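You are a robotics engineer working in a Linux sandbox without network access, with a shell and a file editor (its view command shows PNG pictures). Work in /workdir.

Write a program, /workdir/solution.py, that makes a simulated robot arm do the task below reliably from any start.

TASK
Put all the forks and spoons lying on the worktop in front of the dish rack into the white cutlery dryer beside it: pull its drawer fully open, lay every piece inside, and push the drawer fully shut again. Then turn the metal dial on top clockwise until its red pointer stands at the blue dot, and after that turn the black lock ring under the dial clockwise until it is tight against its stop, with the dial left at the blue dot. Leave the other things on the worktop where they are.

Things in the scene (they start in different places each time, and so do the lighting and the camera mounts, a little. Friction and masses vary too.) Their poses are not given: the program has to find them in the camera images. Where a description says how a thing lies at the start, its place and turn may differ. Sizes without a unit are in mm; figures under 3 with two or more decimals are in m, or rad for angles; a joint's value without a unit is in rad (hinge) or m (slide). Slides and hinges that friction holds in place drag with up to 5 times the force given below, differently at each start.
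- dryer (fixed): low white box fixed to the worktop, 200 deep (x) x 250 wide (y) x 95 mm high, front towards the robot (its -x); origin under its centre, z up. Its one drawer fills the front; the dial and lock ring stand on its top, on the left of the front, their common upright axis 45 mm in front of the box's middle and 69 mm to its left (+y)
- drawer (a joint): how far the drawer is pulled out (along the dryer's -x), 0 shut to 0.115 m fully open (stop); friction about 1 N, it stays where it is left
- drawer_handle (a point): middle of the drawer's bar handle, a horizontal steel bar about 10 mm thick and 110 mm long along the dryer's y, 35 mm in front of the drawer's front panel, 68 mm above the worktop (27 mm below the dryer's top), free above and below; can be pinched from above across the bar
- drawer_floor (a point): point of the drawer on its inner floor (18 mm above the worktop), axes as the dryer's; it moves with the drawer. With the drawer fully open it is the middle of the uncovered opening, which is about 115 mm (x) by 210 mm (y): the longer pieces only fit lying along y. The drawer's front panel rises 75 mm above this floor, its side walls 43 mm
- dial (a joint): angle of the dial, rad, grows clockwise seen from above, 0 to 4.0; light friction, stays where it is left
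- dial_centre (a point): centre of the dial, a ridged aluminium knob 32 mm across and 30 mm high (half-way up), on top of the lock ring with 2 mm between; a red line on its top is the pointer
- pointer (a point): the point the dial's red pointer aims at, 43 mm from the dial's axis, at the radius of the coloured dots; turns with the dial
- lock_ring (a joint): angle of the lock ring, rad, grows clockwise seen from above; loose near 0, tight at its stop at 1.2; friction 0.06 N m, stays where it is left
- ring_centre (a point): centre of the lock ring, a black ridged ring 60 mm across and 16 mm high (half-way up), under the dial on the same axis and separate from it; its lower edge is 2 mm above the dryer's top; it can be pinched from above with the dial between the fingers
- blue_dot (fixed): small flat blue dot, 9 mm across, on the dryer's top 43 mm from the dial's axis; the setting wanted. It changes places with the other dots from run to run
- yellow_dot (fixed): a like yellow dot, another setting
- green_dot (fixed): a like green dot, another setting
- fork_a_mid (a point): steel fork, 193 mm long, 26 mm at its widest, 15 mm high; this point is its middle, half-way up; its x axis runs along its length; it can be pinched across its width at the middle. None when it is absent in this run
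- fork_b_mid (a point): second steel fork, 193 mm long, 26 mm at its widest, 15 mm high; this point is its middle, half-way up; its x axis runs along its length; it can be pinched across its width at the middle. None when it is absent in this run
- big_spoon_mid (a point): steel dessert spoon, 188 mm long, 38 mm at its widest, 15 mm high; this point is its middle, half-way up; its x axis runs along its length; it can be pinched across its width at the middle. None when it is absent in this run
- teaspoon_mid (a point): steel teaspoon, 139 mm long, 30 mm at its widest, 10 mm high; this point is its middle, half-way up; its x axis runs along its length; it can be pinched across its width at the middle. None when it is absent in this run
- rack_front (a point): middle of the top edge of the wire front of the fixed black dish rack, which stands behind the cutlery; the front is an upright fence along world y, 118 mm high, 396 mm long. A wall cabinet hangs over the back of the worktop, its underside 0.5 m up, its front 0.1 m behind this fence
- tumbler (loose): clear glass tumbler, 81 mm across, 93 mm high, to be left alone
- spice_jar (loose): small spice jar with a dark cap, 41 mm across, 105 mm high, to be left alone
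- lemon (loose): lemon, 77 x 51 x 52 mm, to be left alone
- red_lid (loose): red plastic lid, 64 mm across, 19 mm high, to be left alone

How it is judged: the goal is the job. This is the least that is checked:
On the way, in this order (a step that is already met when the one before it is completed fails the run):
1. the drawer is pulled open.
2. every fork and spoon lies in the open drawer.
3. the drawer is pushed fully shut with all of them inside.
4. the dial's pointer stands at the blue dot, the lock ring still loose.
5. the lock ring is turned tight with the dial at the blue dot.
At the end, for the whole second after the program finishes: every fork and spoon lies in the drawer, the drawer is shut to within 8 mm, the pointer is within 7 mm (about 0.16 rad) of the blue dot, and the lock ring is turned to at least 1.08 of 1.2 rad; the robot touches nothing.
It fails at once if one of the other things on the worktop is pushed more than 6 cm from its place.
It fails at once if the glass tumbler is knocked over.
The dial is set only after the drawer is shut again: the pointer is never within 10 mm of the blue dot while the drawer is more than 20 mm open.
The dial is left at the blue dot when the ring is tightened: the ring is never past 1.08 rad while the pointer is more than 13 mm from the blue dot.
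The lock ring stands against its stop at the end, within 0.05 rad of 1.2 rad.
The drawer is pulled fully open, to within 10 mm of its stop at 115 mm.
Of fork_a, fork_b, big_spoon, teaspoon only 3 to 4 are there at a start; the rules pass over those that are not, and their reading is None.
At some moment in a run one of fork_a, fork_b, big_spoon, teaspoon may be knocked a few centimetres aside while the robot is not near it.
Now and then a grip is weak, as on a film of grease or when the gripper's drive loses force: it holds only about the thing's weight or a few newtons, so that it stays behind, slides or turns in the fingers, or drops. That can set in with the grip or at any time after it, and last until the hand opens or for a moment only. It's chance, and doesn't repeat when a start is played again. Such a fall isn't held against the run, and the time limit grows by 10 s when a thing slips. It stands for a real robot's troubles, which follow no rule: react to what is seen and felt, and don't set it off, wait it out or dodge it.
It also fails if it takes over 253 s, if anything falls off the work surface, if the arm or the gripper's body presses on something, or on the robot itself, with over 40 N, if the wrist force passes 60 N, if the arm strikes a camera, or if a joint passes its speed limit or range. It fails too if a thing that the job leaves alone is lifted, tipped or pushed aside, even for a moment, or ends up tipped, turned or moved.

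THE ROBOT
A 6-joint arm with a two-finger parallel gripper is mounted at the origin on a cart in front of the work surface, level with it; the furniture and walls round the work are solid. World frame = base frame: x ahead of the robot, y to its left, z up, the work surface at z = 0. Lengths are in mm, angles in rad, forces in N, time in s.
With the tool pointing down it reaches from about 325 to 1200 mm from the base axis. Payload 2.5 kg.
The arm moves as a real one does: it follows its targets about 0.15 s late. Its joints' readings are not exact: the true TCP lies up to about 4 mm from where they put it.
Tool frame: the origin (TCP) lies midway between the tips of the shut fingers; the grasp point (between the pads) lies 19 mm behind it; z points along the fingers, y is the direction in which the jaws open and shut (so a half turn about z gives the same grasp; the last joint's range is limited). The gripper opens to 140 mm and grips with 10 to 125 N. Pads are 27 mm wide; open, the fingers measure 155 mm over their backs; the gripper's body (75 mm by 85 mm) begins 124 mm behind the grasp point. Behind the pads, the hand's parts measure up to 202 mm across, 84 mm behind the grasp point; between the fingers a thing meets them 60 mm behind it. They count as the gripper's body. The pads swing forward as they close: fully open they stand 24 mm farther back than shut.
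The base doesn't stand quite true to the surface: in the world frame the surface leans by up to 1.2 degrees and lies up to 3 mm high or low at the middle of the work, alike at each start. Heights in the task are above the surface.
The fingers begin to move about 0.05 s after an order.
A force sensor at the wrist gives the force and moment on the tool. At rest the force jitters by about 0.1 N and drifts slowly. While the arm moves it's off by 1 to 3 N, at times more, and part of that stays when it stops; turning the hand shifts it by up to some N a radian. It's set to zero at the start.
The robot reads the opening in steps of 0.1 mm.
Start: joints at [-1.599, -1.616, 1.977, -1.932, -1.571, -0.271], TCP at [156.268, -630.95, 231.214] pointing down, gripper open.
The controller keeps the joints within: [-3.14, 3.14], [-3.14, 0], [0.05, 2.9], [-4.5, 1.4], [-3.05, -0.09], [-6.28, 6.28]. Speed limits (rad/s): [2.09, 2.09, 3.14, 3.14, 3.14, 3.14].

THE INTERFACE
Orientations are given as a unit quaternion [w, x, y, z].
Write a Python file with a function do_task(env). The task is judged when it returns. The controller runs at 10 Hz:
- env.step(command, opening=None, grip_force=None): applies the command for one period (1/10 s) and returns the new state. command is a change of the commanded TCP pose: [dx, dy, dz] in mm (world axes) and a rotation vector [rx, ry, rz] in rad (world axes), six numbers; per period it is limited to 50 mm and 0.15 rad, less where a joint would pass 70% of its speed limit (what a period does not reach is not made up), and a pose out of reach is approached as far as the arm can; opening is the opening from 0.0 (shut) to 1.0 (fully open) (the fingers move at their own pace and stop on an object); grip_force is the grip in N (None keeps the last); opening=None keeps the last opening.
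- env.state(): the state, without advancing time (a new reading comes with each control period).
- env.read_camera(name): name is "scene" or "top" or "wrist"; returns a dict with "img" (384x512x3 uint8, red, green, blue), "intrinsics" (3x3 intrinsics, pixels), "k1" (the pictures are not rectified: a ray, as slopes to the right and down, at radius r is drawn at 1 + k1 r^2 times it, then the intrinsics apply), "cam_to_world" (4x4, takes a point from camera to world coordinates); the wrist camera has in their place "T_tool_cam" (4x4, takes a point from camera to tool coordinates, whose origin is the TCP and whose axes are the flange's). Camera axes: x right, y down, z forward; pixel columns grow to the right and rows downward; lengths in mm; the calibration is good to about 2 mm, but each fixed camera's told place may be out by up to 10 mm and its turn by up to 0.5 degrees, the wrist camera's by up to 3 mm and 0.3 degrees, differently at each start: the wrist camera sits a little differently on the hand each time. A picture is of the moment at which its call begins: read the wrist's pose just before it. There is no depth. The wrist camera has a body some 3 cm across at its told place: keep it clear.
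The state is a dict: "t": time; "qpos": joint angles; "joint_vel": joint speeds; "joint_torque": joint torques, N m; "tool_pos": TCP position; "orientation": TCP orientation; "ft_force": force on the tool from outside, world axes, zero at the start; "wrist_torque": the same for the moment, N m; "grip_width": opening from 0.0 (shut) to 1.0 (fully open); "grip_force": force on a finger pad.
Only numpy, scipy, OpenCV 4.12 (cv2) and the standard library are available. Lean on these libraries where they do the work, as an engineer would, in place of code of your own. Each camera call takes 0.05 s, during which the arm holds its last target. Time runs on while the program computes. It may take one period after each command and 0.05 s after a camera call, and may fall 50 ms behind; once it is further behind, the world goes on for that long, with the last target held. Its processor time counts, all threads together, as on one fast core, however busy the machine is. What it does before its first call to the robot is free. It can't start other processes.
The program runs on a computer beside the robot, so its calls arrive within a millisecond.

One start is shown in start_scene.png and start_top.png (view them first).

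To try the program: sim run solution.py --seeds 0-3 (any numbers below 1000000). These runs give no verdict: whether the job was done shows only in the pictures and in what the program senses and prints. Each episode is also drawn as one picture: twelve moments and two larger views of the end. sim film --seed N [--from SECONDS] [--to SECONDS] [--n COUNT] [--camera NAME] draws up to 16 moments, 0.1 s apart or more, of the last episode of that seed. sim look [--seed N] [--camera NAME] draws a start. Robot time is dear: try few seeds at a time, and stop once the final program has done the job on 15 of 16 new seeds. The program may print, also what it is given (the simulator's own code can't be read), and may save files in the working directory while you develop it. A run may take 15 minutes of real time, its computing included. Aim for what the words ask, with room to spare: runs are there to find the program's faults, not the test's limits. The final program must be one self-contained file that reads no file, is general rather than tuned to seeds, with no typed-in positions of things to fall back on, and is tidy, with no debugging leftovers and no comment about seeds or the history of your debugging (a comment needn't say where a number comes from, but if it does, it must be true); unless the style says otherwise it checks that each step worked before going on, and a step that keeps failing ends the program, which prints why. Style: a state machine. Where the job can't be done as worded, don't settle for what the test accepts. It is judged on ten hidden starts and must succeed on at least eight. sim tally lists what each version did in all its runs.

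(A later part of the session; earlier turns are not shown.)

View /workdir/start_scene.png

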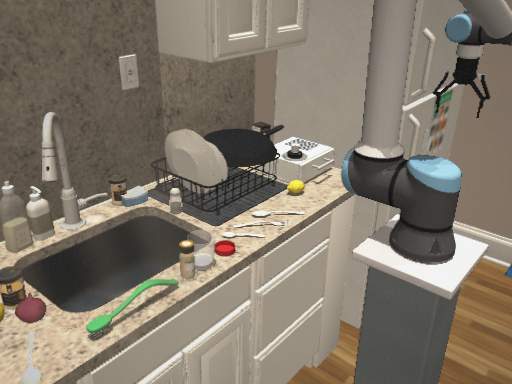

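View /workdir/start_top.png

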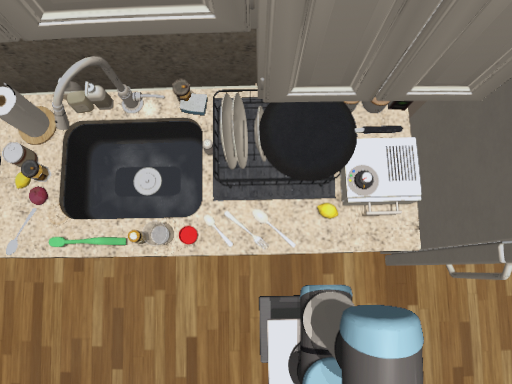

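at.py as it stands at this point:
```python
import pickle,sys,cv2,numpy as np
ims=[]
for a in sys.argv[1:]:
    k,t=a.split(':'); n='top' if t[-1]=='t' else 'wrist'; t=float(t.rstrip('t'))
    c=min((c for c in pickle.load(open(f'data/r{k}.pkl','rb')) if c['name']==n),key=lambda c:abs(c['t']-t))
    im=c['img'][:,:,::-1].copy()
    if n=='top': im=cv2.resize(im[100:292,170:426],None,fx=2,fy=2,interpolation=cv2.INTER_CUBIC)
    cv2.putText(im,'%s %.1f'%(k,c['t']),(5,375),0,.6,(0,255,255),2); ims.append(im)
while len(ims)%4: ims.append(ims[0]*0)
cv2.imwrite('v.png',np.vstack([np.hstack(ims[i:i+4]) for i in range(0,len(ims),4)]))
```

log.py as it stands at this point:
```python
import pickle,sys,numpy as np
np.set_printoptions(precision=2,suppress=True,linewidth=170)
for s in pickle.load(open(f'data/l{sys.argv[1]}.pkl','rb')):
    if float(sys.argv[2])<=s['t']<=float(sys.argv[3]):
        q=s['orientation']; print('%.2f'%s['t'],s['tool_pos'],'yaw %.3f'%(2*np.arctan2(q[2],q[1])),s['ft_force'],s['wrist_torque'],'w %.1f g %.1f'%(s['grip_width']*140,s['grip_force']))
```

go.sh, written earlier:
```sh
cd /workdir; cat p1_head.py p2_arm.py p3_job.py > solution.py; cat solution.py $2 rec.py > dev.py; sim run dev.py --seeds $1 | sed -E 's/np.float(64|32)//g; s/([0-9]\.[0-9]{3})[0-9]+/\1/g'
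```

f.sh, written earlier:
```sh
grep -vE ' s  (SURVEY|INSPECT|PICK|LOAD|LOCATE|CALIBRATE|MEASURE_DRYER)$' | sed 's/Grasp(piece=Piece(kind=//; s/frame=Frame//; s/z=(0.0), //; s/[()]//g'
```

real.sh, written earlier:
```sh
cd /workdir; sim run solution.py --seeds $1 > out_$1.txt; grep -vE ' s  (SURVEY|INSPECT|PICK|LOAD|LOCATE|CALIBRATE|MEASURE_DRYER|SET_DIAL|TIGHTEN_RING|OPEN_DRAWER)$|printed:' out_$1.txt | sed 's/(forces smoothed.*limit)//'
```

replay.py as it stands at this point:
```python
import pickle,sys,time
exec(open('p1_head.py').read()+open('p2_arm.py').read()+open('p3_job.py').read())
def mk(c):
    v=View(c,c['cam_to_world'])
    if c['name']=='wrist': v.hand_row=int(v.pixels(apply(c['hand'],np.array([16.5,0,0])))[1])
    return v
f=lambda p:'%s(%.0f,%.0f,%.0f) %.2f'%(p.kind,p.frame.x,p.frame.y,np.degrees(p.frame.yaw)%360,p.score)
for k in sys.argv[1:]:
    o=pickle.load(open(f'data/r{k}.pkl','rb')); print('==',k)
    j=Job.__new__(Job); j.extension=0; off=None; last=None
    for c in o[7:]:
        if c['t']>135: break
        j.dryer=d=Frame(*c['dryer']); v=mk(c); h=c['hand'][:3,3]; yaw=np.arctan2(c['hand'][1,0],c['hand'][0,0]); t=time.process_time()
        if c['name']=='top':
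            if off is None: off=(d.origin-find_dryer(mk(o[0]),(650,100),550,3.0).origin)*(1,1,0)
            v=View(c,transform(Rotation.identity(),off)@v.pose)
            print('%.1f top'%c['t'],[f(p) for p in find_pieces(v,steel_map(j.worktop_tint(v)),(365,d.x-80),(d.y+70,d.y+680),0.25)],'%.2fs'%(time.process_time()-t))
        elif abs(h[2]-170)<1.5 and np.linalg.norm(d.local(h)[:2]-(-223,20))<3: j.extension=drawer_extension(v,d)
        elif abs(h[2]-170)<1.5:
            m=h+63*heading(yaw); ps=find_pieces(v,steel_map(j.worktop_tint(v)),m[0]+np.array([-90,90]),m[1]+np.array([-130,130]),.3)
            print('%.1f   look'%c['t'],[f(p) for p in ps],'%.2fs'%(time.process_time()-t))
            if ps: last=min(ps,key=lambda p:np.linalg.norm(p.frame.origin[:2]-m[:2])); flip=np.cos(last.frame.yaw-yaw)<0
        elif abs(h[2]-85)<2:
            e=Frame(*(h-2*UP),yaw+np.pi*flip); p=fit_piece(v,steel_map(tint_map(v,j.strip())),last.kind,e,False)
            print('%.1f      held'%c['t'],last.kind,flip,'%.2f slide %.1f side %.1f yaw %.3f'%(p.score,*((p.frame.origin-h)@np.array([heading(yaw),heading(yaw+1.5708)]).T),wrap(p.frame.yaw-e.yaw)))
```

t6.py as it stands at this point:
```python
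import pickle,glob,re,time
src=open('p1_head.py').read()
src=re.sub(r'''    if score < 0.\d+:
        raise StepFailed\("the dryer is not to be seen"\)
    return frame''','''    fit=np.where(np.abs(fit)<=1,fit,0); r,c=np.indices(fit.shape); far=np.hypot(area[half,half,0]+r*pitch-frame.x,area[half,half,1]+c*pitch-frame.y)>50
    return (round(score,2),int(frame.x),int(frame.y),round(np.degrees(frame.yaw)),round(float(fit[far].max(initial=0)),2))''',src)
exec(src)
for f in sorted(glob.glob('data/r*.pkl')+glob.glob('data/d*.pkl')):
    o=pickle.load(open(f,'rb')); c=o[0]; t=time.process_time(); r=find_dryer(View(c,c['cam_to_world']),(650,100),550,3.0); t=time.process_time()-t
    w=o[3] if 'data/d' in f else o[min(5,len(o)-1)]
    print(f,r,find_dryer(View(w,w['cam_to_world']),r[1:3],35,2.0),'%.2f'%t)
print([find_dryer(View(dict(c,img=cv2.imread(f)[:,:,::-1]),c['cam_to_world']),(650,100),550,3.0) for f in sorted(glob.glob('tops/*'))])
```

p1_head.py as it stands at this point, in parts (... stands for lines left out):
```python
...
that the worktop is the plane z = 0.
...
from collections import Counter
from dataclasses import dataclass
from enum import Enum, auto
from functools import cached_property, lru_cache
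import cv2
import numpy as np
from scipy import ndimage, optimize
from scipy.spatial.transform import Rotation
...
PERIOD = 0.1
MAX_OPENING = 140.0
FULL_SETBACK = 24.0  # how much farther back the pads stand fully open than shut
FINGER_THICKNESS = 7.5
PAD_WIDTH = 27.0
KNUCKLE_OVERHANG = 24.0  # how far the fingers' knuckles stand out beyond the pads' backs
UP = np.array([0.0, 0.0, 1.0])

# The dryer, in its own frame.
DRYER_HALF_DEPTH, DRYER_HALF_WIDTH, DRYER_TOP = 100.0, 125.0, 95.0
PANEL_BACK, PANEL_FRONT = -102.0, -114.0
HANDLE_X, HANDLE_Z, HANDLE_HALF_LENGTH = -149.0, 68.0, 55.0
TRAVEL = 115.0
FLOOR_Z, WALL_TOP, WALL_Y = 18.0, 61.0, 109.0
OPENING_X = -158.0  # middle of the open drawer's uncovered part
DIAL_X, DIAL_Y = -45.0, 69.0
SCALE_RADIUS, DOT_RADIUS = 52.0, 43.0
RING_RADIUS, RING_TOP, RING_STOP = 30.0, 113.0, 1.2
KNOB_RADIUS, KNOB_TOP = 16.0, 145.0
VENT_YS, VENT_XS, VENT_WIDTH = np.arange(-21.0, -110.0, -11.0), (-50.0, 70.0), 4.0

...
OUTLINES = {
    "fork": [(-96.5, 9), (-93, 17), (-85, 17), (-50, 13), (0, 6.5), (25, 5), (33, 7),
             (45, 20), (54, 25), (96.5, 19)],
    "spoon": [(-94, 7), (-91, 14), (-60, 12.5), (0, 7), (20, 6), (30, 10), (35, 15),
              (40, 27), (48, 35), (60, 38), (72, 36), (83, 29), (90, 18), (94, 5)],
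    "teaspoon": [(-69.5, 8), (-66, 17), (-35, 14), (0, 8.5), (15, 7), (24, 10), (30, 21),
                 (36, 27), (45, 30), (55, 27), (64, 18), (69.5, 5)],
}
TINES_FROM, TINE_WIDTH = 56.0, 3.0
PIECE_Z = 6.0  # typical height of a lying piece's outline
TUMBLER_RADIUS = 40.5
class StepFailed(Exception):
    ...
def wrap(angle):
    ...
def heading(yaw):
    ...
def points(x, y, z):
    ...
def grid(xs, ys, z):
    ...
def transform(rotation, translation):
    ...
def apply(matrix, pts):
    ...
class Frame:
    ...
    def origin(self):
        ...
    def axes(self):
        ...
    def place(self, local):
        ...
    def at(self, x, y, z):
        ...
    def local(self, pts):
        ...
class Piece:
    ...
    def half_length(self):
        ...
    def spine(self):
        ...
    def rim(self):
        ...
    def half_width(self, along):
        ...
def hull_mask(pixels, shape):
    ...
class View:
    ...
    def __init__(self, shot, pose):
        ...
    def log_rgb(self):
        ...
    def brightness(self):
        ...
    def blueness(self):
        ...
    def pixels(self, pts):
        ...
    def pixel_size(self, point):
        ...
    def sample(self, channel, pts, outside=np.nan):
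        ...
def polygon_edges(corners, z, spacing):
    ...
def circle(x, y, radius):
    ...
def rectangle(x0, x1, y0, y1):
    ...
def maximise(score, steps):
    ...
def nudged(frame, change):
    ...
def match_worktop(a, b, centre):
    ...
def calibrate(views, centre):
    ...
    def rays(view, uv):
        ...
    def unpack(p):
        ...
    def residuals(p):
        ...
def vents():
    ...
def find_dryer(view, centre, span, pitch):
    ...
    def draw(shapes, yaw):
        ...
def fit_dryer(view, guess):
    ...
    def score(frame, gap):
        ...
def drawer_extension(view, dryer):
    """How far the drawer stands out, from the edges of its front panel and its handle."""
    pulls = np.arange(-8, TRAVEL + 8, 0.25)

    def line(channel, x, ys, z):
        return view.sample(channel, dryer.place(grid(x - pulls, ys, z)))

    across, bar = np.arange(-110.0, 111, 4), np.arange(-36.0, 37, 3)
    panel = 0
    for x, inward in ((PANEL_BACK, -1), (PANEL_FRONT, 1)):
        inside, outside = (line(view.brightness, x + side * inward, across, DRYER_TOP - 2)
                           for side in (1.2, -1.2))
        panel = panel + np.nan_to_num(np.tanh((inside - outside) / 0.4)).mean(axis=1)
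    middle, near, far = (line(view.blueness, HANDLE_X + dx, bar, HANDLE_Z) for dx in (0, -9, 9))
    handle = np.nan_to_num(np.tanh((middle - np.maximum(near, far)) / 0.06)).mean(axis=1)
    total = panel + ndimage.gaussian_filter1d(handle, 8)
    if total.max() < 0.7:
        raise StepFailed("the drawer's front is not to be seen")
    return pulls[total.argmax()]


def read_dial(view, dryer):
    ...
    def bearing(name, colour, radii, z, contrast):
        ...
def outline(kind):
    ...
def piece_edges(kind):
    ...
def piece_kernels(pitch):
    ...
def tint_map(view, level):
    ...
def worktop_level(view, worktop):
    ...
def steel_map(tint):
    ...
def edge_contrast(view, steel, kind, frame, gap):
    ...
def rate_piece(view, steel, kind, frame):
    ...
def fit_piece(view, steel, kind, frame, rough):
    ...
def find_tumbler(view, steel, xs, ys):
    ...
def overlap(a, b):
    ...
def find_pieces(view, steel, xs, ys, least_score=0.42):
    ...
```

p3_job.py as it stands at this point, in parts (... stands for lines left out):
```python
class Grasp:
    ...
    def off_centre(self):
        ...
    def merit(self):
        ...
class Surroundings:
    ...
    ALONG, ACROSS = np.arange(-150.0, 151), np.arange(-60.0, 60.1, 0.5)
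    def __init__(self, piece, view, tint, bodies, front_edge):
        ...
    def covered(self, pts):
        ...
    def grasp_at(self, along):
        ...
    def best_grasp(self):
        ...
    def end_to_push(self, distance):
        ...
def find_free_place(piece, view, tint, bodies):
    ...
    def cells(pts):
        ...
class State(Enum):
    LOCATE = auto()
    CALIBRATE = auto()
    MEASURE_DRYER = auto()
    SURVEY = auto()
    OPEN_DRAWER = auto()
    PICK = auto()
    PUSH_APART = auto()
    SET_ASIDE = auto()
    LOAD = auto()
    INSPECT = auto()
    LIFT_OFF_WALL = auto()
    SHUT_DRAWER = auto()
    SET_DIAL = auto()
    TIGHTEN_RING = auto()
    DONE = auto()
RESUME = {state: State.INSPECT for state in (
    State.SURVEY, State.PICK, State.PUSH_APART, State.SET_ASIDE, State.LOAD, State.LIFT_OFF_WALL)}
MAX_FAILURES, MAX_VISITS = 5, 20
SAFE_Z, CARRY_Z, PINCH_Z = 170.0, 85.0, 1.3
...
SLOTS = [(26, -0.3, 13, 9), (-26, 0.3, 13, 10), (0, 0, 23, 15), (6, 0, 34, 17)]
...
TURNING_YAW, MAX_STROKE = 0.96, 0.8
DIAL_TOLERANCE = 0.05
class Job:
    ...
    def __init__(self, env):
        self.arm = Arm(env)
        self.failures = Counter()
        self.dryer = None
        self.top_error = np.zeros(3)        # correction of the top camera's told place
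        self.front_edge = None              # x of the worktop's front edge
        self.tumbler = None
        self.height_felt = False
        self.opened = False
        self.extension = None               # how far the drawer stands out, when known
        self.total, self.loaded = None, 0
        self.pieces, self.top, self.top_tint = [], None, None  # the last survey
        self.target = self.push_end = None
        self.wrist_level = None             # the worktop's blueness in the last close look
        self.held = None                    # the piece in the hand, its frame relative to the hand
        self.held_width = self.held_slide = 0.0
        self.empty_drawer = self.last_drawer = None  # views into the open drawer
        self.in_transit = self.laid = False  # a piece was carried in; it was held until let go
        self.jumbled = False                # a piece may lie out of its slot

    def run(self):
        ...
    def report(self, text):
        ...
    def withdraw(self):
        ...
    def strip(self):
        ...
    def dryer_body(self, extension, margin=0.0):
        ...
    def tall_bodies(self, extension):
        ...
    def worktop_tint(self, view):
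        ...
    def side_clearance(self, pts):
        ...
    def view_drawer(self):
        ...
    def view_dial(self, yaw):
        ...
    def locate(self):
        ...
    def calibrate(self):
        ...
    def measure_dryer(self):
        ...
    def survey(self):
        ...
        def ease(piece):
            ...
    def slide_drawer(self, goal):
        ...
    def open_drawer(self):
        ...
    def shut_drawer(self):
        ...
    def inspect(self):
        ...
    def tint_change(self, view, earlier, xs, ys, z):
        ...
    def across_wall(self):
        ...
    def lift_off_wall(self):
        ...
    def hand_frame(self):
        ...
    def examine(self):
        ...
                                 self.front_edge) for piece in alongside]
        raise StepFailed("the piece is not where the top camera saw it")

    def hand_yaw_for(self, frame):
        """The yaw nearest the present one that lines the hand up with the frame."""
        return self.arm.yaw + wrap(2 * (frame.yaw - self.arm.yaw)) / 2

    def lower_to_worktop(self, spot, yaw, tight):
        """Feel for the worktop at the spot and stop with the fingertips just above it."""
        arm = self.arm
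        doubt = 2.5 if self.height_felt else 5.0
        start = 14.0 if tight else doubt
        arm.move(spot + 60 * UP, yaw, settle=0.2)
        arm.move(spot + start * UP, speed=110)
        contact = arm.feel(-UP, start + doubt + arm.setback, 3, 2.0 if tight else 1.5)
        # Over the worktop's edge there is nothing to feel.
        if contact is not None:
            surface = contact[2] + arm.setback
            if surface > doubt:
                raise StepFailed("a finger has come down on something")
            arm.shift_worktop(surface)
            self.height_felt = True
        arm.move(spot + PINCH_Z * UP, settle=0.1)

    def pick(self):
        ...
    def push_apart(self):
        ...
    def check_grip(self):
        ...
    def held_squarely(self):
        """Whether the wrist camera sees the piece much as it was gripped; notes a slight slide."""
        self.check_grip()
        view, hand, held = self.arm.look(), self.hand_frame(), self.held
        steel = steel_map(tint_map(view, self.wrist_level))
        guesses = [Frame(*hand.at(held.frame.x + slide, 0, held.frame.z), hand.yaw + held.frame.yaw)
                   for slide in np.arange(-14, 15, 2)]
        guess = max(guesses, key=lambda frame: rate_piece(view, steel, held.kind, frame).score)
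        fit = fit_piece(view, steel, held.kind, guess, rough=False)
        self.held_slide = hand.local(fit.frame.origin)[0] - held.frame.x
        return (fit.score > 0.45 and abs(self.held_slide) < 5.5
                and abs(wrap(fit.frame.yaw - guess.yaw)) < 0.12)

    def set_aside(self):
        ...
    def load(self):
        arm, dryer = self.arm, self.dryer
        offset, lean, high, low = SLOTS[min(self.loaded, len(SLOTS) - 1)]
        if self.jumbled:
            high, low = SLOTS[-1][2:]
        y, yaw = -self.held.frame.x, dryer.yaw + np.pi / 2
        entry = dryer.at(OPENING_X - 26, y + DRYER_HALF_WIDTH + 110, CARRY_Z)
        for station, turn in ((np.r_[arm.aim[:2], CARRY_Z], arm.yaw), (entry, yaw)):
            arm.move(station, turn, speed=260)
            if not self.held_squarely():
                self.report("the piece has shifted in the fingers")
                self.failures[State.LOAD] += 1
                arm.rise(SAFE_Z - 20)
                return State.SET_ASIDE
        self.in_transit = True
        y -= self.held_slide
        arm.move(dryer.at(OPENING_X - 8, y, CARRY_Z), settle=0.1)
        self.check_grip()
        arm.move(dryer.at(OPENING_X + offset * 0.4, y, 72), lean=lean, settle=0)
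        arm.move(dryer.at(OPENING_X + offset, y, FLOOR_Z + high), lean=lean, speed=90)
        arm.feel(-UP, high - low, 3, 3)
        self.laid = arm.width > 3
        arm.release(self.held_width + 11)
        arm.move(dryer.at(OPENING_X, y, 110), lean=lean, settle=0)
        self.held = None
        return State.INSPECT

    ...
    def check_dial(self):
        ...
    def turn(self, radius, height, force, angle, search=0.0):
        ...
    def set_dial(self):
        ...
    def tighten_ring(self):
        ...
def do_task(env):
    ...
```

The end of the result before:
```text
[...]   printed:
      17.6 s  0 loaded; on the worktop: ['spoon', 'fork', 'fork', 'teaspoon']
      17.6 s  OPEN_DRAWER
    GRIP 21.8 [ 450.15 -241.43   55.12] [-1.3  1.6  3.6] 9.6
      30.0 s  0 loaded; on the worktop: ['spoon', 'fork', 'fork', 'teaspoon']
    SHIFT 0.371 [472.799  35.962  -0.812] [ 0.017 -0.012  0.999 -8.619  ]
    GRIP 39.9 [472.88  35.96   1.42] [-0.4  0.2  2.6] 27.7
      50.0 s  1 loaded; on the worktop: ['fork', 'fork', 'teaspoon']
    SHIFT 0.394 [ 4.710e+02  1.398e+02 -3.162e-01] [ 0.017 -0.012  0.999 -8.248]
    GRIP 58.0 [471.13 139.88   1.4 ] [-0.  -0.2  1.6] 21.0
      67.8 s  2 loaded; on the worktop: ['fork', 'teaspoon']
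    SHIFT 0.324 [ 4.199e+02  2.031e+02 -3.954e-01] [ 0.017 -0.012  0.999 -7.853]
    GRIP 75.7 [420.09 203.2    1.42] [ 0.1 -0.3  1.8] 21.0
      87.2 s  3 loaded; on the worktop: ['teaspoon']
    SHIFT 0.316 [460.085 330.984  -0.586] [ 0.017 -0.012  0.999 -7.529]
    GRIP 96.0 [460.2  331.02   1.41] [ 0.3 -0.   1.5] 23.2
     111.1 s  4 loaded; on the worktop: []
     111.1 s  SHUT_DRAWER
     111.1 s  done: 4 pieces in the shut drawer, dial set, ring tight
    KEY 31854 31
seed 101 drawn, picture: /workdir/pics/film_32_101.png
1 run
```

```bash
cd /workdir; cat p1_head.py p2_arm.py p3_job.py > solution.py; md5sum solution.py; bash real.sh 200-203 | grep -v "pointer"; bash real.sh 204-207 | grep -v pointer; grep -h -B1 "done:" out_200-203.txt out_204-207.txt | grep pointer
```

```text
0c8bd7af22d15224d614bfa68d12e551  solution.py
seed 200: ran (200.52 s, 11.03 s of it while the program computed)
  peaks : {'wrist_N': 20.1, 'joint_speed': 0.4}
      17.7 s  0 loaded; on the worktop: ['spoon', 'fork', 'fork', 'teaspoon']
      27.0 s  SET_ASIDE
      34.8 s  0 loaded; on the worktop: ['spoon', 'fork', 'fork', 'teaspoon']
      47.1 s  0 loaded; on the worktop: ['spoon', 'fork', 'fork', 'teaspoon']
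      65.2 s  1 loaded; on the worktop: ['spoon', 'fork', 'teaspoon']
      77.8 s  the piece has shifted in the fingers
      78.4 s  SET_ASIDE
      90.0 s  1 loaded; on the worktop: ['spoon', 'fork', 'teaspoon']
     102.6 s  the piece has shifted in the fingers
     103.3 s  SET_ASIDE
     114.8 s  1 loaded; on the worktop: ['spoon', 'fork', 'teaspoon']
     127.5 s  the piece has shifted in the fingers
     128.2 s  SET_ASIDE
     139.7 s  1 loaded; on the worktop: ['spoon', 'fork', 'teaspoon']
     152.5 s  the piece has shifted in the fingers
     153.1 s  SET_ASIDE
     164.7 s  1 loaded; on the worktop: ['spoon', 'fork', 'teaspoon']
     177.6 s  the piece has shifted in the fingers
     178.2 s  SET_ASIDE
     189.8 s  1 loaded; on the worktop: ['spoon', 'fork', 'teaspoon']
     199.2 s  giving up: LOAD keeps failing
seed 201: ran (149.67 s, 5.88 s of it while the program computed)
  peaks : {'wrist_N': 21.29, 'joint_speed': 0.55}
      17.5 s  0 loaded; on the worktop: ['spoon', 'fork', 'fork', 'teaspoon']
      30.1 s  0 loaded; on the worktop: ['spoon', 'fork', 'fork', 'teaspoon']
      48.9 s  1 loaded; on the worktop: ['spoon', 'fork', 'teaspoon']
      68.8 s  2 loaded; on the worktop: ['spoon', 'fork']
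      93.7 s  3 loaded; on the worktop: ['spoon']
     117.0 s  4 loaded; on the worktop: []
     117.0 s  SHUT_DRAWER
     148.3 s  done: 4 pieces in the shut drawer, dial set, ring tight
seed 202: ran (169.04 s, 8.59 s of it while the program computed)
  peaks : {'wrist_N': 18.68, 'joint_speed': 0.5}
      17.6 s  0 loaded; on the worktop: ['spoon', 'fork', 'fork', 'teaspoon']
      30.1 s  0 loaded; on the worktop: ['spoon', 'fork', 'fork', 'teaspoon']
      39.8 s  SET_ASIDE
      47.9 s  0 loaded; on the worktop: ['spoon', 'fork', 'fork', 'teaspoon']
      68.2 s  1 loaded; on the worktop: ['spoon', 'fork', 'teaspoon']
      87.2 s  2 loaded; on the worktop: ['spoon', 'teaspoon']
     107.5 s  3 loaded; on the worktop: ['teaspoon']
     130.9 s  4 loaded; on the worktop: []
     130.9 s  SHUT_DRAWER
     167.7 s  done: 4 pieces in the shut drawer, dial set, ring tight
seed 203: ran (149.37 s, 6.52 s of it while the program computed)
  peaks : {'wrist_N': 22.69, 'joint_speed': 0.47}
      18.0 s  0 loaded; on the worktop: ['spoon', 'fork', 'fork', 'teaspoon']
      30.5 s  0 loaded; on the worktop: ['spoon', 'fork', 'fork', 'teaspoon']
      47.7 s  1 loaded; on the worktop: ['fork', 'fork', 'teaspoon']
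      65.9 s  2 loaded; on the worktop: ['fork', 'teaspoon']
      86.2 s  3 loaded; on the worktop: ['teaspoon']
     110.3 s  4 loaded; on the worktop: []
     110.3 s  SHUT_DRAWER
     148.0 s  done: 4 pieces in the shut drawer, dial set, ring tight
seed 200 drawn, picture: /workdir/pics/film_36_200.png
seed 201 drawn, picture: /workdir/pics/film_36_201.png
seed 202 drawn, picture: /workdir/pics/film_36_202.png
seed 203 drawn, picture: /workdir/pics/film_36_203.png
4 run
seed 204: ran (160.11 s, 8.11 s of it while the program computed)
  peaks : {'wrist_N': 23.09, 'joint_speed': 0.47}
      17.9 s  0 loaded; on the worktop: ['spoon', 'teaspoon', 'fork']
      26.7 s  PICK failed: the fingers shut to 0 mm, not on the piece
      30.1 s  0 loaded; on the worktop: ['spoon', 'fork', 'teaspoon']
      39.8 s  SET_ASIDE
      47.8 s  0 loaded; on the worktop: ['spoon', 'fork', 'teaspoon']
      59.5 s  OPEN_DRAWER failed: the drawer's front is not to be seen
      69.2 s  0 loaded; on the worktop: ['spoon', 'fork', 'teaspoon']
      87.2 s  1 loaded; on the worktop: ['spoon', 'teaspoon']
     105.5 s  INSPECT failed: the drawer's front is not to be seen
     106.3 s  2 loaded; on the worktop: ['teaspoon']
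     126.7 s  3 loaded; on the worktop: []
     126.7 s  SHUT_DRAWER
     158.8 s  done: 3 pieces in the shut drawer, dial set, ring tight
seed 205: ran (144.9 s, 6.1 s of it while the program computed)
  peaks : {'wrist_N': 18.42, 'joint_speed': 0.53}
      17.7 s  0 loaded; on the worktop: ['spoon', 'fork', 'fork', 'teaspoon']
      30.1 s  0 loaded; on the worktop: ['spoon', 'fork', 'fork', 'teaspoon']
      52.0 s  1 loaded; on the worktop: ['spoon', 'fork', 'teaspoon']
      70.6 s  2 loaded; on the worktop: ['fork', 'teaspoon']
      89.5 s  3 loaded; on the worktop: ['fork']
     112.0 s  4 loaded; on the worktop: []
     112.0 s  SHUT_DRAWER
     143.6 s  done: 4 pieces in the shut drawer, dial set, ring tight
seed 206: ran (143.39 s, 5.79 s of it while the program computed)
  peaks : {'wrist_N': 19.49, 'joint_speed': 0.48}
      17.5 s  0 loaded; on the worktop: ['spoon', 'fork', 'teaspoon', 'fork']
      30.0 s  0 loaded; on the worktop: ['spoon', 'fork', 'teaspoon', 'fork']
      50.0 s  1 loaded; on the worktop: ['fork', 'teaspoon', 'fork']
      69.1 s  2 loaded; on the worktop: ['fork', 'fork']
      88.5 s  3 loaded; on the worktop: ['fork']
     110.3 s  4 loaded; on the worktop: []
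     110.3 s  SHUT_DRAWER
     142.0 s  done: 4 pieces in the shut drawer, dial set, ring tight
seed 207: ran (122.42 s, 4.97 s of it while the program computed)
  peaks : {'wrist_N': 22.61, 'joint_speed': 0.48}
      17.4 s  0 loaded; on the worktop: ['spoon', 'fork', 'teaspoon']
      29.9 s  0 loaded; on the worktop: ['spoon', 'fork', 'teaspoon']
      49.3 s  1 loaded; on the worktop: ['spoon', 'teaspoon']
      67.5 s  2 loaded; on the worktop: ['spoon']
      89.0 s  3 loaded; on the worktop: []
      89.0 s  SHUT_DRAWER
     121.1 s  done: 3 pieces in the shut drawer, dial set, ring tight
seed 204 drawn, picture: /workdir/pics/film_40_204.png
seed 205 drawn, picture: /workdir/pics/film_40_205.png
seed 206 drawn, picture: /workdir/pics/film_40_206.png
seed 207 drawn, picture: /workdir/pics/film_40_207.png
4 run
     148.3 s  pointer 1.60, blue dot 1.59, ring 1.20 rad
     167.7 s  pointer 2.00, blue dot 1.98, ring 1.20 rad
     148.0 s  pointer 2.39, blue dot 2.39, ring 1.21 rad
     158.8 s  pointer 1.59, blue dot 1.59, ring 1.20 rad
     143.6 s  pointer 1.59, blue dot 1.59, ring 1.20 rad
     142.0 s  pointer 1.58, blue dot 1.59, ring 1.20 rad
     121.1 s  pointer 1.58, blue dot 1.59, ring 1.20 rad
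```

```bash
cd /workdir; cat > stop.py <<'E'

MAX_FAILURES=2
_h=Job.held_squarely
def _hh(self):
    r=_h(self); print('HELD %.1f'%self.arm.state['t'],r,self.held,self.held_slide,self.arm.width); return r
Job.held_squarely=_hh
_bg=Surroundings.best_grasp
def _b(self):
    g=_bg(self); print('GRASP',g); return g
Surroundings.best_grasp=_b
_sv=Job.survey
def _s(self):
    r=_sv(self); print('   ',[(p.kind,int(p.frame.x),int(p.frame.y),round(float(p.score),2)) for p in self.pieces])
    if self.arm.state['t']>85: return State.DONE
    return r
Job.survey=_s
E
bash go.sh 200,204 stop.py | bash f.sh | cut -c1-210
```

```text
seed 200: ran 91.17 s, 4.97 s of it while the program computed
  peaks forces smoothed over 0.04 s; joint_speed as a share of its limit: {'wrist_N': 19.84, 'joint_speed': 0.4}
  printed:
      17.7 s  0 loaded; on the worktop: ['spoon', 'fork', 'fork', 'teaspoon']
        ['spoon', 462, 86, 0.89, 'fork', 465, 197, 0.82, 'fork', 445, -33, 0.71, 'teaspoon', 461, 328, 0.85]
    GRASP 'fork', x=444.897, y=-37.338, yaw=4.378, score=0.940, seen=1.0, along=0.0, across=0.0, opening=36.795, margin=7, retreat=array[ 0., -0.,  0.]
      26.4 s  SET_ASIDE
      34.2 s  0 loaded; on the worktop: ['spoon', 'fork', 'fork', 'teaspoon']
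        ['spoon', 462, 86, 0.89, 'fork', 465, 197, 0.81, 'fork', 493, 44, 0.81, 'teaspoon', 461, 328, 0.85]
      34.2 s  OPEN_DRAWER
      46.5 s  0 loaded; on the worktop: ['spoon', 'fork', 'fork', 'teaspoon']
        ['spoon', 462, 86, 0.89, 'fork', 465, 197, 0.81, 'fork', 493, 44, 0.8, 'teaspoon', 461, 328, 0.85]
    GRASP 'fork', x=468.041, y=198.524, yaw=1.016, score=0.918, seen=1.0, along=0.0, across=0.0, opening=36.795, margin=7, retreat=array[-0.,  0.,  0.]
    HELD 55.5 True Piecekind='fork', x=-0.088, y=0, z=-1.408, yaw=0.0, score=1.0, seen=1.0 0.957 20.983
    HELD 56.9 True Piecekind='fork', x=-0.088, y=0, z=-1.408, yaw=0.0, score=1.0, seen=1.0 0.757 20.983
      64.6 s  1 loaded; on the worktop: ['spoon', 'fork', 'teaspoon']
        ['spoon', 462, 86, 0.87, 'fork', 493, 44, 0.8, 'teaspoon', 461, 328, 0.83]
    GRASP 'teaspoon', x=462.646, y=327.489, yaw=0.945, score=0.941, seen=1.0, along=0.0, across=0.0, opening=40.310, margin=7, retreat=array[-0.,  0.,  0.]
    HELD 74.9 True Piecekind='teaspoon', x=-0.131, y=0, z=-1.416, yaw=-1.110e-16, score=1.0, seen=1.0 5.056 22.569
    HELD 77.2 False Piecekind='teaspoon', x=-0.131, y=0, z=-1.416, yaw=-1.110e-16, score=1.0, seen=1.0 7.204 22.569
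      77.2 s  the piece has shifted in the fingers
      77.8 s  SET_ASIDE
      89.4 s  1 loaded; on the worktop: ['spoon', 'fork', 'teaspoon']
        ['spoon', 462, 86, 0.87, 'fork', 493, 44, 0.79, 'teaspoon', 464, 333, 0.85]
      89.4 s  done: 1 pieces in the shut drawer, dial set, ring tight
    KEY 33339 24
seed 204: ran 97.82 s, 6.67 s of it while the program computed
  peaks forces smoothed over 0.04 s; joint_speed as a share of its limit: {'wrist_N': 21.32, 'joint_speed': 0.47}
  printed:
      18.1 s  0 loaded; on the worktop: ['spoon', 'teaspoon', 'fork']
        ['spoon', 472, 134, 0.88, 'teaspoon', 452, 271, 0.86, 'fork', 427, -58, 0.69]
    GRASP 'fork', x=427.186, y=-59.730, yaw=4.394, score=0.920, seen=1.0, along=0.0, across=0.0, opening=36.795, margin=7, retreat=array[ 0., -0.,  0.]
      26.7 s  PICK failed: the fingers shut to 0 mm, not on the piece
      30.2 s  0 loaded; on the worktop: ['spoon', 'fork', 'teaspoon']
        ['spoon', 472, 134, 0.88, 'fork', 470, -92, 0.71, 'teaspoon', 452, 270, 0.86]
    GRASP 'fork', x=471.243, y=-94.887, yaw=4.507, score=0.903, seen=1.0, along=0.0, across=0.0, opening=36.795, margin=7, retreat=array[-13.706,   2.850,  -0.        ]
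      39.3 s  SET_ASIDE
      47.3 s  0 loaded; on the worktop: ['spoon', 'fork', 'teaspoon']
        ['spoon', 472, 134, 0.89, 'fork', 471, 37, 0.72, 'teaspoon', 452, 270, 0.86]
      47.3 s  OPEN_DRAWER
      59.8 s  0 loaded; on the worktop: ['spoon', 'fork', 'teaspoon']
        ['spoon', 472, 134, 0.89, 'fork', 471, 37, 0.72, 'teaspoon', 452, 271, 0.86]
    GRASP 'fork', x=471.110, y=36.596, yaw=4.207, score=0.924, seen=1.0, along=0.0, across=0.0, opening=36.795, margin=7, retreat=array[ 0., -0.,  0.]
    HELD 69.2 True Piecekind='fork', x=-0.038, y=0, z=-1.374, yaw=3.141, score=1.0, seen=1.0 0.255 20.861
    HELD 70.2 True Piecekind='fork', x=-0.038, y=0, z=-1.374, yaw=3.141, score=1.0, seen=1.0 0.215 20.861
      77.9 s  1 loaded; on the worktop: ['spoon', 'teaspoon']
        ['spoon', 472, 134, 0.88, 'teaspoon', 452, 271, 0.86]
    GRASP 'spoon', x=473.152, y=135.686, yaw=0.769, score=0.975, seen=1.0, along=np.int640, across=0.0, opening=44.609, margin=7, retreat=array[-0.,  0.,  0.]
    HELD 87.6 True Piecekind='spoon', x=-0.129, y=0, z=-1.423, yaw=1.110e-16, score=1.0, seen=1.0 -0.455 27.693
    HELD 89.0 True Piecekind='spoon', x=-0.129, y=0, z=-1.423, yaw=1.110e-16, score=1.0, seen=1.0 -0.321 27.693
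      96.3 s  2 loaded; on the worktop: ['teaspoon']
        ['teaspoon', 451, 270, 0.86]
      96.3 s  done: 2 pieces in the shut drawer, dial set, ring tight
    KEY 31328 27
seed 200 drawn, picture: /workdir/pics/film_42_200.png
seed 204 drawn, picture: /workdir/pics/film_42_204.png
2 run
```

```bash
cd /workdir; python3 at.py 33339:68 33339:74.9 33339:77.2 33339:46.5t 31328:20 31328:32 31328:59.1 31328:96.2; python3 log.py 33339 72.9 77.2 | awk 'NR%2'
cat > t8.py <<'E'
import sys,glob,re; sys.argv=sys.argv[:1]
src=open('replay.py').read().replace("open('p1_head.py').read()","open('p1_head.py').read().replace('    if total.max() < 0.7:','    k=total.argmax(); far=np.abs(pulls-pulls[k])>5; return \"%.1f:%.2f=%.2f+ (%.2f)\"%(pulls[k],total[k],panel[k],total[far].max())\\n    if 0:')")
exec(src)
for fn in sorted(glob.glob('data/r*.pkl')):
    out=[]
    for c in pickle.load(open(fn,'rb')):
        if c['name']=='wrist' and c.get('dryer'):
            d=Frame(*c['dryer']); h=c['hand'][:3,3]
            if np.linalg.norm(d.local(h)[:2]-(-223,20))<3: out.append(drawer_extension(mk(c),d))
    print(fn,out[:3],out[-1:])
E
python3 t8.py
```

View /workdir/v.png

```text
72.94 [462.64 327.5   -4.09] yaw 0.945 [-0.28 -0.52  0.42] [ 0.03  0.06 -0.02] w 40.3 g 0.2
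73.14 [462.68 327.51  -4.09] yaw 0.945 [-2.36 -1.62  4.09] [-0.34  0.88  0.03] w 40.3 g 2.1
73.34 [462.61 327.53  -2.81] yaw 0.945 [-0.02 -0.41  0.12] [ 0.03  0.03 -0.01] w 40.3 g 0.0
73.54 [462.62 327.53  -1.96] yaw 0.945 [-0.05 -0.44 -0.16] [ 0.03  0.04 -0.01] w 30.4 g 0.0
73.74 [462.75 327.58  -1.78] yaw 0.945 [ 0.15 -0.55  1.45] [ 0.06 -0.01 -0.01] w 23.2 g 20.4
73.94 [462.57 327.53  -1.47] yaw 0.945 [ 0.03 -0.52 -0.37] [ 0.03  0.04 -0.  ] w 22.6 g 20.6
74.14 [462.44 327.49  -0.78] yaw 0.945 [ 0.28 -0.58 -1.17] [ 0.02  0.04 -0.01] w 22.6 g 20.6
74.34 [462.04 327.61  15.24] yaw 0.945 [ 0.52 -0.45 -1.99] [ 0.04  0.05 -0.01] w 22.6 g 20.6
74.54 [461.96 328.22  51.67] yaw 0.945 [ 0.5  -0.1  -0.18] [0.04 0.03 0.01] w 22.6 g 20.6
74.74 [461.71 328.6   77.8 ] yaw 0.945 [0.55 0.28 1.54] [0.04 0.04 0.  ] w 22.6 g 20.6
74.94 [461.28 328.51  81.65] yaw 0.945 [ 0.17 -0.4  -0.52] [0.04 0.04 0.01] w 22.6 g 20.6
75.19 [461.29 326.28  81.8 ] yaw 0.949 [ 0.06  0.54 -0.88] [0.14 0.04 0.01] w 22.6 g 20.6
75.39 [461.97 311.15  81.97] yaw 0.977 [-0.32  0.17  0.35] [0.13 0.04 0.01] w 22.6 g 20.6
75.59 [463.34 281.24  82.29] yaw 1.031 [ 0.38 -0.05 -0.08] [0.1  0.03 0.01] w 22.6 g 20.6
75.79 [465.18 240.56  82.73] yaw 1.104 [ 0.47 -0.48 -1.13] [ 0.07  0.05 -0.  ] w 22.6 g 20.6
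75.99 [467.24 193.49  83.21] yaw 1.188 [ 0.17 -0.17  0.18] [ 0.04  0.04 -0.01] w 22.6 g 20.6
76.19 [469.34 144.46  83.71] yaw 1.277 [-0.92 -0.36 -0.4 ] [ 0.02  0.05 -0.01] w 22.6 g 20.6
76.39 [471.21  97.84  84.14] yaw 1.361 [-0.17 -0.64  0.17] [-0.02  0.04  0.  ] w 22.6 g 20.6
76.59 [472.77  58.    84.52] yaw 1.432 [-0.91  0.07  0.39] [-0.04  0.04  0.01] w 22.6 g 20.6
76.79 [473.84  29.31  84.81] yaw 1.484 [ 0.35 -0.84 -0.26] [-0.07  0.04 -0.  ] w 22.6 g 20.6
76.99 [474.29  15.97  84.93] yaw 1.508 [ 0.99 -0.08 -0.22] [-0.05  0.03  0.  ] w 22.6 g 20.6
77.19 [474.31  14.16  84.93] yaw 1.511 [ 0.42 -0.19 -0.48] [0.03 0.04 0.01] w 22.6 g 20.6
data/r31328.pkl ['4.2:2.01=1.11+ (0.06)', '3.8:2.00=1.10+ (0.08)', '3.8:2.01=1.10+ (0.10)'] ['114.0:0.83=0.83+ (0.16)']
data/r31560.pkl ['115.2:1.51=1.27+ (0.43)', '115.2:1.48=1.26+ (0.43)', '115.2:1.51=1.27+ (0.43)'] ['0.5:2.61=1.68+ (0.67)']
data/r31585.pkl ['17.0:2.47=1.60+ (0.54)', '16.8:2.47=1.59+ (0.53)', '114.8:1.11=1.37+ (0.36)'] ['-0.2:2.56=1.68+ (0.51)']
data/r31627.pkl ['115.2:1.98=1.35+ (0.35)', '115.2:1.98=1.35+ (0.34)', '115.2:1.95=1.34+ (0.34)'] ['0.2:2.10=1.20+ (0.20)']
data/r31854.pkl ['16.8:2.26=1.34+ (0.32)', '115.8:1.58=1.46+ (0.54)', '115.8:1.65=1.46+ (0.55)'] ['115.2:1.62=1.47+ (0.19)']
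data/r32775.pkl ['17.5:2.40=1.49+ (0.11)', '115.0:0.87=1.15+ (0.56)', '115.0:0.84=1.15+ (0.56)'] ['114.8:0.85=1.17+ (0.52)']
data/r33339.pkl ['20.0:2.19=1.27+ (0.25)', '19.5:2.19=1.27+ (0.26)', '114.8:1.01=1.19+ (0.57)'] ['114.5:1.00=1.19+ (0.57)']
data/r33553.pkl ['115.0:1.40=1.39+ (0.81)', '115.0:1.50=1.39+ (0.81)', '115.2:1.46=1.39+ (0.81)'] ['0.8:2.58=1.67+ (0.24)']
data/r33842.pkl ['16.5:2.33=1.46+ (0.37)', '115.5:1.89=1.32+ (0.67)', '115.5:1.86=1.32+ (0.66)'] ['115.2:1.84=1.34+ (0.71)']
data/r34261.pkl ['6.8:2.22=1.31+ (0.23)', '116.0:1.24=1.09+ (0.61)', '116.2:1.26=1.07+ (0.61)'] ['116.2:1.22=1.07+ (0.76)']
data/r34685.pkl ['5.8:2.24=1.34+ (0.35)', '116.0:1.73=1.30+ (0.19)', '116.0:1.73=1.30+ (0.23)'] ['1.0:2.20=1.29+ (0.35)']
```

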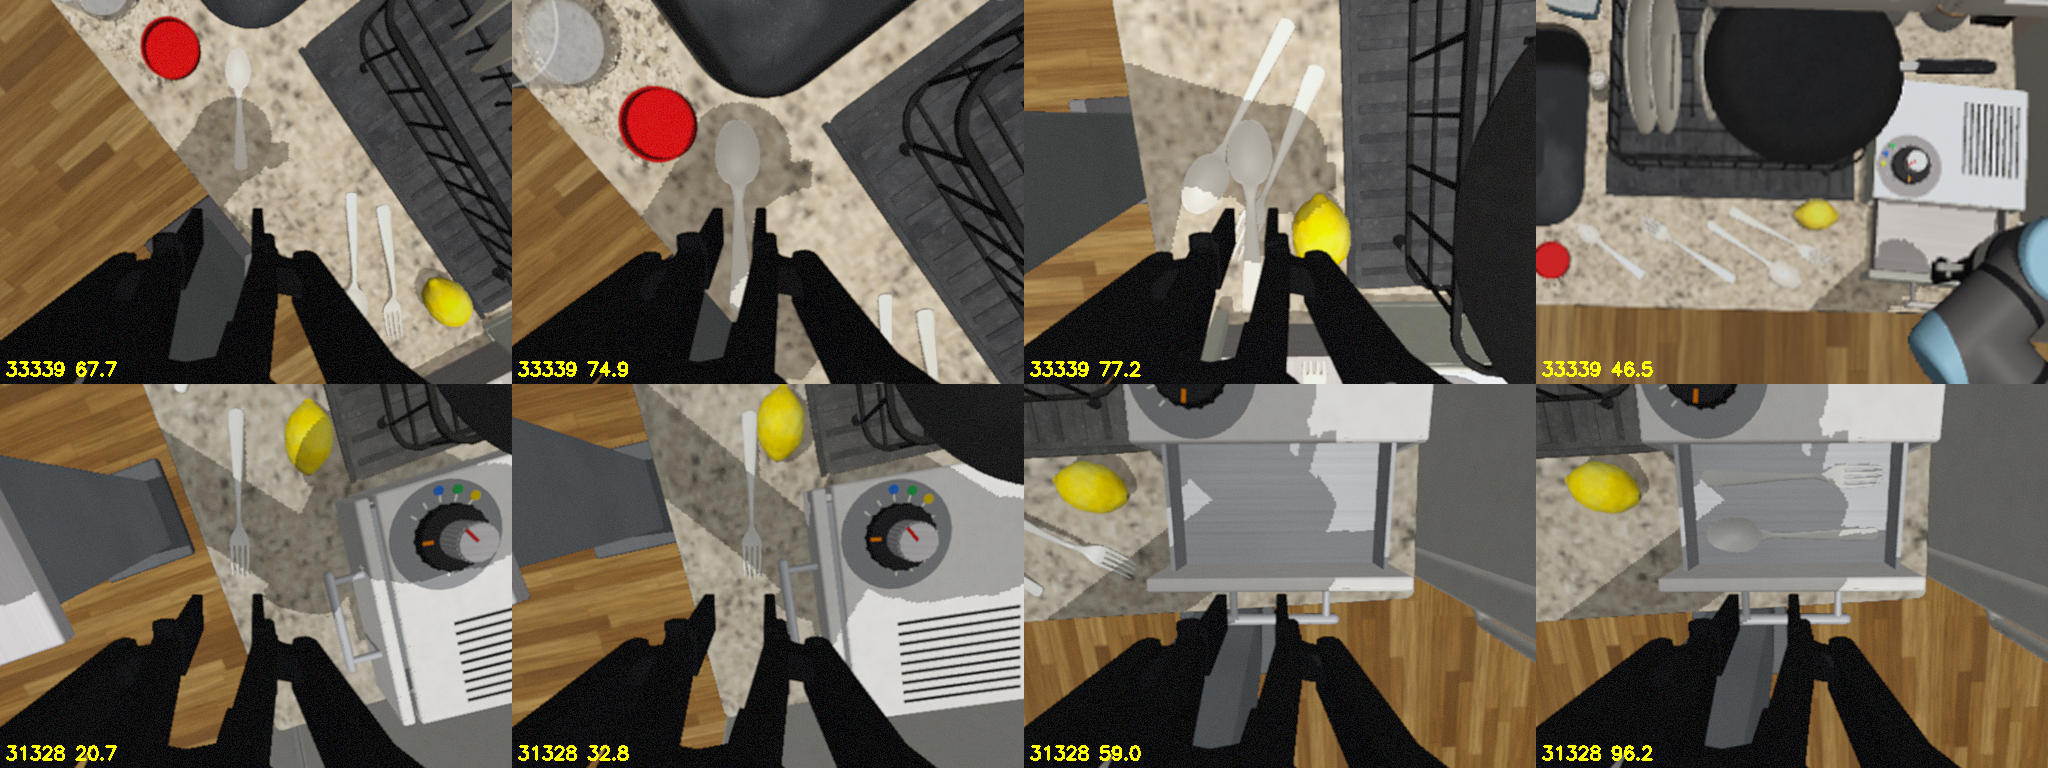

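```bash
cd /workdir; python3 - <<'E'
s=open('p1_head.py').read()
s=s.replace("np.nan_to_num(np.tanh((inside - outside) / 0.4)).mean(axis=1)","np.nan_to_num(np.tanh((inside - outside) / 0.25)).mean(axis=1)")
s=s.replace("np.arange(-110.0, 111, 4), np.arange(-36.0, 37, 3)","np.arange(-110.0, 111, 4), np.arange(-52.0, 53, 3)")
s=s.replace("np.nan_to_num(np.tanh((middle - np.maximum(near, far)) / 0.06)).mean(axis=1)","np.nan_to_num(np.clip((middle - np.maximum(near, far)) / 0.08, 0, 1)).mean(axis=1)")
open('p1_head.py','w').write(s)
s=open('p3_job.py').read()
s=s.replace('''        return (fit.score > 0.45 and abs(self.held_slide) < 5.5
''','''        # A tapered piece may creep in every pinch, so each new try is judged less strictly.
        play = 5.5 + 0.3 * (DRAWER_HALF_WIDTH - 8 - held.half_length) + 4 * self.regrips
        return (fit.score > 0.45 - 0.12 * self.regrips and abs(self.held_slide) < play
''')
s=s.replace('''                self.failures[State.LOAD] += 1
''','''                self.failures[State.LOAD] += 1
                self.regrips += 1
''').replace('''        self.in_transit = True
''','''        self.in_transit, self.regrips = True, 0
''').replace('''        self.held_width = self.held_slide = 0.0
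''','''        self.held_width = self.held_slide = 0.0
        self.regrips = 0                    # how often the piece has been put down again
''')
s=s.replace('''    def lower_to_worktop(''','''    def steel_under_fingers(self):
        """Whether something grey lies where a fingertip would come down."""
        view, inner = self.arm.look(), self.arm.width / 2
        hand, tint = self.hand_frame(), tint_map(view, self.wrist_level)
        for side in (1, -1):
            across = side * (inner + np.arange(-3, FINGER_THICKNESS + 4))
            patch = hand.place(grid(np.arange(4.0, 24), across, PIECE_Z - hand.z))
            if np.mean(view.sample(tint, patch) > 0.07) > 0.2:
                return True
        return False

    def lower_to_worktop(''')
s=s.replace('''        start = 14.0 if tight else doubt
        arm.move(spot + 60 * UP, yaw, settle=0.2)
''','''        arm.move(spot + 60 * UP, yaw)
        # A piece may have been knocked since the close look; if in doubt, come down slowly.
        tight = tight or self.steel_under_fingers()
        start = 14.0 if tight else doubt
''')
open('p3_job.py','w').write(s)
s=open('p1_head.py').read()
s=s.replace("FLOOR_Z, WALL_TOP, WALL_Y = 18.0, 61.0, 109.0\n","FLOOR_Z, DRAWER_HALF_WIDTH = 18.0, 105.0\nWALL_TOP, WALL_Y = 61.0, 109.0  # top and outer face of the drawer's left wall\n")
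open('p1_head.py','w').write(s)
E
python3 t8.py; cat >> stop.py <<'E'
_su=Job.steel_under_fingers
def _u(self):
    r=_su(self); print('UNDER',r); return r
Job.steel_under_fingers=_u
Job.survey=_sv; Surroundings.best_grasp=_bg; MAX_FAILURES=5
Job.shut_drawer=lambda self: State.DONE
E
bash go.sh 200 stop.py | bash f.sh | cut -c1-170
```

```text
data/r31328.pkl ['4.2:2.28=1.46+ (0.45)', '3.5:2.27=1.46+ (0.51)', '3.8:2.27=1.45+ (0.45)'] ['114.0:1.48=1.16+ (0.34)']
data/r31560.pkl ['115.0:2.02=1.58+ (0.81)', '115.0:2.03=1.57+ (0.81)', '115.2:2.02=1.56+ (0.81)'] ['0.2:2.78=1.92+ (0.88)']
data/r31585.pkl ['17.0:2.66=1.87+ (0.92)', '16.5:2.66=1.88+ (0.91)', '114.5:2.00=1.71+ (0.52)'] ['-0.2:2.72=1.92+ (0.84)']
data/r31627.pkl ['115.2:2.28=1.68+ (0.72)', '115.2:2.27=1.68+ (0.71)', '115.2:2.27=1.67+ (0.72)'] ['0.2:2.41=1.57+ (0.46)']
data/r31854.pkl ['16.8:2.40=1.57+ (0.95)', '115.5:2.15=1.73+ (0.73)', '115.5:2.19=1.73+ (0.74)'] ['115.2:2.21=1.72+ (0.71)']
data/r32775.pkl ['17.5:2.57=1.74+ (0.88)', '115.0:1.72=1.42+ (0.74)', '115.0:1.72=1.42+ (0.74)'] ['114.8:1.72=1.45+ (0.74)']
data/r33339.pkl ['19.8:2.34=1.52+ (0.92)', '19.2:2.34=1.51+ (0.93)', '114.8:1.77=1.50+ (0.77)'] ['114.8:1.77=1.50+ (0.77)']
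data/r33553.pkl ['115.0:2.13=1.73+ (0.82)', '115.0:2.13=1.73+ (0.83)', '115.5:2.14=1.73+ (0.84)'] ['0.8:2.75=1.91+ (0.46)']
data/r33842.pkl ['16.5:2.59=1.79+ (0.67)', '115.5:2.31=1.67+ (0.66)', '115.5:2.31=1.67+ (0.65)'] ['115.2:2.32=1.69+ (0.74)']
data/r34261.pkl ['6.5:2.42=1.61+ (0.76)', '116.0:1.77=1.29+ (0.78)', '116.0:1.75=1.28+ (0.78)'] ['116.0:1.75=1.28+ (0.86)']
data/r34685.pkl ['5.8:2.52=1.71+ (0.61)', '116.0:2.13=1.65+ (0.53)', '116.0:2.14=1.65+ (0.56)'] ['1.0:2.50=1.68+ (0.60)']
seed 200: ran 154.07 s, 8.43 s of it while the program computed
  peaks forces smoothed over 0.04 s; joint_speed as a share of its limit: {'wrist_N': 20.6, 'joint_speed': 0.42}
  printed:
      17.7 s  0 loaded; on the worktop: ['spoon', 'fork', 'fork', 'teaspoon']
    UNDER False
      26.9 s  SET_ASIDE
      34.7 s  0 loaded; on the worktop: ['spoon', 'fork', 'fork', 'teaspoon']
      34.7 s  OPEN_DRAWER
      47.0 s  0 loaded; on the worktop: ['spoon', 'fork', 'fork', 'teaspoon']
    UNDER False
    HELD 56.6 True Piecekind='fork', x=-0.094, y=0, z=-1.405, yaw=0.0, score=1.0, seen=1.0 0.300 20.983
    HELD 58.1 True Piecekind='fork', x=-0.094, y=0, z=-1.405, yaw=0.0, score=1.0, seen=1.0 0.857 20.983
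      65.8 s  1 loaded; on the worktop: ['spoon', 'fork', 'teaspoon']
    UNDER False
    HELD 75.8 True Piecekind='teaspoon', x=-0.136, y=0, z=-1.417, yaw=0.0, score=1.0, seen=1.0 0.273 23.18
    HELD 78.0 False Piecekind='teaspoon', x=-0.136, y=0, z=-1.417, yaw=0.0, score=1.0, seen=1.0 -0.134 23.18
      78.0 s  the piece has shifted in the fingers
      78.7 s  SET_ASIDE
      90.2 s  1 loaded; on the worktop: ['spoon', 'fork', 'teaspoon']
    UNDER False
    HELD 100.9 True Piecekind='teaspoon', x=-0.127, y=0, z=-1.414, yaw=0.0, score=1.0, seen=1.0 0.236 23.18
    HELD 103.1 True Piecekind='teaspoon', x=-0.127, y=0, z=-1.414, yaw=0.0, score=1.0, seen=1.0 -0.126 23.18
     110.4 s  2 loaded; on the worktop: ['spoon', 'fork']
    UNDER False
    HELD 120.5 True Piecekind='fork', x=-0.036, y=0, z=-1.410, yaw=3.141, score=1.0, seen=1.0 -0.010 20.983
    HELD 121.5 True Piecekind='fork', x=-0.036, y=0, z=-1.410, yaw=3.141, score=1.0, seen=1.0 -0.142 20.983
     130.2 s  3 loaded; on the worktop: ['spoon']
    UNDER False
    HELD 140.1 True Piecekind='spoon', x=-0.067, y=0, z=-1.427, yaw=3.141, score=1.0, seen=1.0 1.988 27.693
    HELD 141.1 True Piecekind='spoon', x=-0.067, y=0, z=-1.427, yaw=3.141, score=1.0, seen=1.0 2.011 27.693
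     152.6 s  4 loaded; on the worktop: []
     152.6 s  SHUT_DRAWER
     152.6 s  done: 4 pieces in the shut drawer, dial set, ring tight
    KEY 33339 45
seed 200 drawn, picture: /workdir/pics/film_43_200.png
1 run
```

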